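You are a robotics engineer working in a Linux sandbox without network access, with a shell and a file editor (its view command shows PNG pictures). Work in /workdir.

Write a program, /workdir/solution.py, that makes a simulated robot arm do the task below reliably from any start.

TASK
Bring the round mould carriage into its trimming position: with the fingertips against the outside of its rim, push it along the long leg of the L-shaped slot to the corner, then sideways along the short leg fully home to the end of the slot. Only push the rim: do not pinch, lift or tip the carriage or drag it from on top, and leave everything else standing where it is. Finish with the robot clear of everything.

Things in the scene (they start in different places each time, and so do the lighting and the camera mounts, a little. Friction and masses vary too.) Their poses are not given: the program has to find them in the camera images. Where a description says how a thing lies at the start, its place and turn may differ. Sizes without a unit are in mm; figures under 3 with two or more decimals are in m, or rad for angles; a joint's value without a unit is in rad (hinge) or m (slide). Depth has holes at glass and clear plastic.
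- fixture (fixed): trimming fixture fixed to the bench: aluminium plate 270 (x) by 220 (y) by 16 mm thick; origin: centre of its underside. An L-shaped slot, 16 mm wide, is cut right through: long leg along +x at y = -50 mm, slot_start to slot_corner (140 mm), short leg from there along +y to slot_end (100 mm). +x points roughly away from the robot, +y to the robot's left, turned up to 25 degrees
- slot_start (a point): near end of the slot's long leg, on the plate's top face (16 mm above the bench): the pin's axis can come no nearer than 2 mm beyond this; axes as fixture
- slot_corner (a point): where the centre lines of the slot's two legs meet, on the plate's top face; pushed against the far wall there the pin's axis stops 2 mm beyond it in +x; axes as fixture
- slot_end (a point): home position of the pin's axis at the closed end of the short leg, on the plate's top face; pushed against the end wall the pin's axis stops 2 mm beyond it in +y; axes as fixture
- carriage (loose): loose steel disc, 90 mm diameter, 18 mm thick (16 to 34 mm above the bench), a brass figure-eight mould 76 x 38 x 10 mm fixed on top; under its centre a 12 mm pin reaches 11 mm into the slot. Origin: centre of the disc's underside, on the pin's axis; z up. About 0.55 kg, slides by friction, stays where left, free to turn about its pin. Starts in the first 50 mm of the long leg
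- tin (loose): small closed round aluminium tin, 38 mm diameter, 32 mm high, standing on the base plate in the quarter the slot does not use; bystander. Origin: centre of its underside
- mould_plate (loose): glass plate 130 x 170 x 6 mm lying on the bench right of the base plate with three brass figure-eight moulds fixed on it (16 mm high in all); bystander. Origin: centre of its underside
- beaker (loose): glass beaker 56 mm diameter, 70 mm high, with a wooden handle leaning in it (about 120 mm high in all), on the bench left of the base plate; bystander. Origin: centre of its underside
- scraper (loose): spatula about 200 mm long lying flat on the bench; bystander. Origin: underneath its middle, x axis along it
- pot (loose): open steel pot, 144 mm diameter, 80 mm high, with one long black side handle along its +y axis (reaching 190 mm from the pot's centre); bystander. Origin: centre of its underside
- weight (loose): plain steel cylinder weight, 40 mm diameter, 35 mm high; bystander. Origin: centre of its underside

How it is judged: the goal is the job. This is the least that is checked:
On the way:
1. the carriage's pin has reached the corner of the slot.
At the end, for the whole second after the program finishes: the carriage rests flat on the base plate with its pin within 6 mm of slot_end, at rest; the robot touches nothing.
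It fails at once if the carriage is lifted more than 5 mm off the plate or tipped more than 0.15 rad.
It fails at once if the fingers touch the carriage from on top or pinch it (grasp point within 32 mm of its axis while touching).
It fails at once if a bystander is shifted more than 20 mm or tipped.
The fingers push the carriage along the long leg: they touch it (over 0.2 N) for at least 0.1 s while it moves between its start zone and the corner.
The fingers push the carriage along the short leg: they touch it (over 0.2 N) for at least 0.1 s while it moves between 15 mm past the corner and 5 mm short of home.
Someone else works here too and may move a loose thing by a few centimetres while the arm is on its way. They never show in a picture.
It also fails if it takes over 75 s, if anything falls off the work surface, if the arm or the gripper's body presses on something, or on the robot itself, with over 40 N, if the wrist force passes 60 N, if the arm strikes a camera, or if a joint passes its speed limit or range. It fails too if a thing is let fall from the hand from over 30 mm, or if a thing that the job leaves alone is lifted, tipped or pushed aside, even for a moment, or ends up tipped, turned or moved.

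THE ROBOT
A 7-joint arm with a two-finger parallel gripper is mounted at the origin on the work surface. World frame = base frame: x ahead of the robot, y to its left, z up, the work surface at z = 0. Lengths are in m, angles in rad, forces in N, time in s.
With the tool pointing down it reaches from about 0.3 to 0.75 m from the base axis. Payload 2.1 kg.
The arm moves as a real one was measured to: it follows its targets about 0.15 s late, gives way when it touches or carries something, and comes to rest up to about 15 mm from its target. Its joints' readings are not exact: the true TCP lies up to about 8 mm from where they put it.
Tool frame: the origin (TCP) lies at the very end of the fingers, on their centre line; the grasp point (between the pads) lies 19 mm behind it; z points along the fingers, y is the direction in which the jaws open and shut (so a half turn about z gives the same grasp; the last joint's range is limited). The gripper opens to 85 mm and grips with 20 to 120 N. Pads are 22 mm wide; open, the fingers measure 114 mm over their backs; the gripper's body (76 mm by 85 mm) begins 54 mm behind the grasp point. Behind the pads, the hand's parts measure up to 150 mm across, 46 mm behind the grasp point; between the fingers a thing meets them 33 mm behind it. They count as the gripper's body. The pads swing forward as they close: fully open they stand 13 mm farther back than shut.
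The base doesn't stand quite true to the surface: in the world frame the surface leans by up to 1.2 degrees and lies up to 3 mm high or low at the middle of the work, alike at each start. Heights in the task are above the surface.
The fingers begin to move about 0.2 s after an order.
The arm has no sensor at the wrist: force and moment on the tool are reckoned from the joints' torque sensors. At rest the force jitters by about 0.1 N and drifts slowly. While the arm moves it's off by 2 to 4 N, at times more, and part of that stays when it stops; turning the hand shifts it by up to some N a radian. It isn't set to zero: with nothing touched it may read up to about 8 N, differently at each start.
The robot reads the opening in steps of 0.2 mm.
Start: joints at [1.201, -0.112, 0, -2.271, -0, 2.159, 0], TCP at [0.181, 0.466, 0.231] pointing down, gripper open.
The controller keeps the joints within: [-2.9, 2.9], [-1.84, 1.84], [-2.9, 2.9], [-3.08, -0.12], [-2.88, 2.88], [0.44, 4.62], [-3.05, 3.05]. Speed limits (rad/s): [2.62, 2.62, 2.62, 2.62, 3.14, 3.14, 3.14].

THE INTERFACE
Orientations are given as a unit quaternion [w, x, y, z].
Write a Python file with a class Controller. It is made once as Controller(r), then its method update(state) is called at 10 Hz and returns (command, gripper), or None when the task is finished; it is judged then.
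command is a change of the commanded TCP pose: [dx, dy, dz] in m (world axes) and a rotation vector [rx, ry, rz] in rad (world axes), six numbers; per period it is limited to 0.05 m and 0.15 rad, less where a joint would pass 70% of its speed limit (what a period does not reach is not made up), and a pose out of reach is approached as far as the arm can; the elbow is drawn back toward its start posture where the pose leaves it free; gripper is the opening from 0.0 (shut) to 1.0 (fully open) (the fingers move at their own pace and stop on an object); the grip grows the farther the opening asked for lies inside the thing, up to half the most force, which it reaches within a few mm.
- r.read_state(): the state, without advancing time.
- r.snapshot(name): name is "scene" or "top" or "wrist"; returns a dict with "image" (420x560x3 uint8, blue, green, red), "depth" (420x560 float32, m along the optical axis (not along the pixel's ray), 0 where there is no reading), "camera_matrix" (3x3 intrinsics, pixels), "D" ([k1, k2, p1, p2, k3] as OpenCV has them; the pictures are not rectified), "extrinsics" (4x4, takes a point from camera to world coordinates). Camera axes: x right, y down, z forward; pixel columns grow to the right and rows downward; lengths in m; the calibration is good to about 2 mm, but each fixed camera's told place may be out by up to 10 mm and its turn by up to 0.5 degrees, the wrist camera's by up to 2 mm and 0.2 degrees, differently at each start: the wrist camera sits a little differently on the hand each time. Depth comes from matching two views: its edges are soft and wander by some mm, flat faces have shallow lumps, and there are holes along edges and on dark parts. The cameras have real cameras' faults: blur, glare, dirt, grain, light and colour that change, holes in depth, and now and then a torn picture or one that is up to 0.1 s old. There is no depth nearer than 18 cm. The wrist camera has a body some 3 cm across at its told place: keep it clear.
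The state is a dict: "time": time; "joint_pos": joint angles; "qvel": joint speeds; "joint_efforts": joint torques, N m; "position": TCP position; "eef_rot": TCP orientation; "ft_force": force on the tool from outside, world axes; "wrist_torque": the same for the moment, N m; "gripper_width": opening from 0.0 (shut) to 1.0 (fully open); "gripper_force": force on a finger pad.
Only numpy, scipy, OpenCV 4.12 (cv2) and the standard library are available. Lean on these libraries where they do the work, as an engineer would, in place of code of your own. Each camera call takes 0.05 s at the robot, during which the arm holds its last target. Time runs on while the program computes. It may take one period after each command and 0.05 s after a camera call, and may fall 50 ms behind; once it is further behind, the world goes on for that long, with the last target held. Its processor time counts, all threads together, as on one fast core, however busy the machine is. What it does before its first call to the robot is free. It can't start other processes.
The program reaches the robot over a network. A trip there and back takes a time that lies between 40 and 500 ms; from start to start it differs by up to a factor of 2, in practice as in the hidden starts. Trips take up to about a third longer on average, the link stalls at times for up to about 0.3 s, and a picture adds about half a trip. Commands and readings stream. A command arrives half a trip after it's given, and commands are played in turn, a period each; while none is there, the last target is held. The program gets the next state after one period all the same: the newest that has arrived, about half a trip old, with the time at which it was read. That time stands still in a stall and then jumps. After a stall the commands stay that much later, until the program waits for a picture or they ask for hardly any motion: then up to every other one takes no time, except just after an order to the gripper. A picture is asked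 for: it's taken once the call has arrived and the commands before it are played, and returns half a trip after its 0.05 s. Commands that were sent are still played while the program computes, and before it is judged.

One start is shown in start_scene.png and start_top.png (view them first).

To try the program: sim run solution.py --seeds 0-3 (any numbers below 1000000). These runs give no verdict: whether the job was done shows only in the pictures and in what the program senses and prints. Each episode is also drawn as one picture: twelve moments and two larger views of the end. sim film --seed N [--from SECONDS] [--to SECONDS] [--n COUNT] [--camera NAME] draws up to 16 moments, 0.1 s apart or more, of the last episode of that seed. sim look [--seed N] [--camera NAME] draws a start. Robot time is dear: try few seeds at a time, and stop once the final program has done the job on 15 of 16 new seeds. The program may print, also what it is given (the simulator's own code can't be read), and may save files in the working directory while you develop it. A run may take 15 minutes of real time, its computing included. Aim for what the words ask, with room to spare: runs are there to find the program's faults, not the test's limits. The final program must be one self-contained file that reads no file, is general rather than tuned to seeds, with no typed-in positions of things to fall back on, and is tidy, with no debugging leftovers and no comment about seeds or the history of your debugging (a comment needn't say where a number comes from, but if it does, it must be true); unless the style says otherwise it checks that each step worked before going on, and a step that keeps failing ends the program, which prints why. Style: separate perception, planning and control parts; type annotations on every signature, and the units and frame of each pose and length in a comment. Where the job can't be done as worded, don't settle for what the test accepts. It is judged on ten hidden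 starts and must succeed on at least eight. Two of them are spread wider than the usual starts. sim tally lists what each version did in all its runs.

View /workdir/start_scene.png

View /workdir/start_top.png

```bash
cd /workdir; ls -la; sim --help; sim run --help; sim look --help; sim film --help; nproc; python3 -V
```

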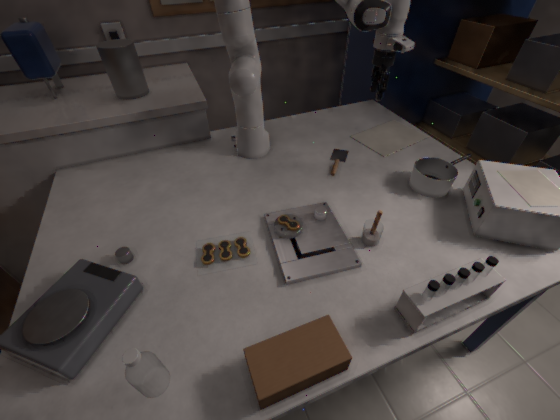

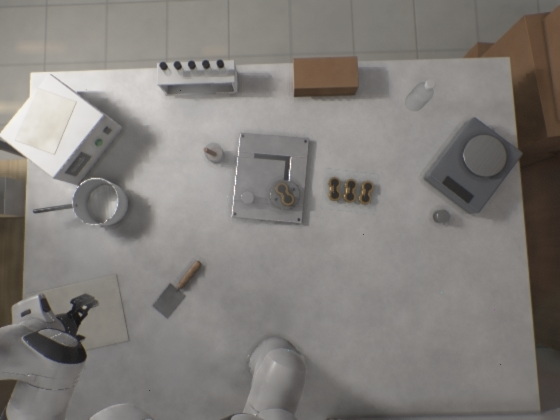

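```text
total 480
drwxr-xr-x  3 agent agent   4096 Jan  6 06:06 .
drwxr-xr-x 23 root  root    4096 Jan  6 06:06 ..
drwxr-xr-x  2 agent agent   4096 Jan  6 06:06 pics
-rw-r--r--  1 agent agent 230942 Jan  1  1970 start_scene.png
-rw-r--r--  1 agent agent 241723 Jan  1  1970 start_top.png
usage: sim [-h] {run,look,film,tally} ...

positional arguments:
  {run,look,film,tally}

options:
  -h, --help            show this help message and exit
usage: sim run [-h] [--seeds SEEDS] [--film] program

positional arguments:
  program

options:
  -h, --help     show this help message and exit
  --seeds SEEDS
  --film
usage: sim look [-h] [--seed SEED] [--camera CAMERA]

options:
  -h, --help       show this help message and exit
  --seed SEED
  --camera CAMERA
usage: sim film [-h] [--seed SEED] [--from START] [--to STOP] [--n N]
                [--camera CAMERA]

options:
  -h, --help       show this help message and exit
  --seed SEED
  --from START
  --to STOP
  --n N
  --camera CAMERA
4
Python 3.13.15
```

```bash
cd /workdir; sim look --seed 1 --camera wrist; sim look --seed 1 --camera top; sim look --seed 2; ls pics; sim tally
```

```text
picture: /workdir/pics/look_1.png
picture: /workdir/pics/look_2.png
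picture: /workdir/pics/look_3.png
look_1.png
look_2.png
look_3.png
no runs yet
```

View /workdir/pics/look_1.png

View /workdir/pics/look_2.png

View /workdir/pics/look_3.png

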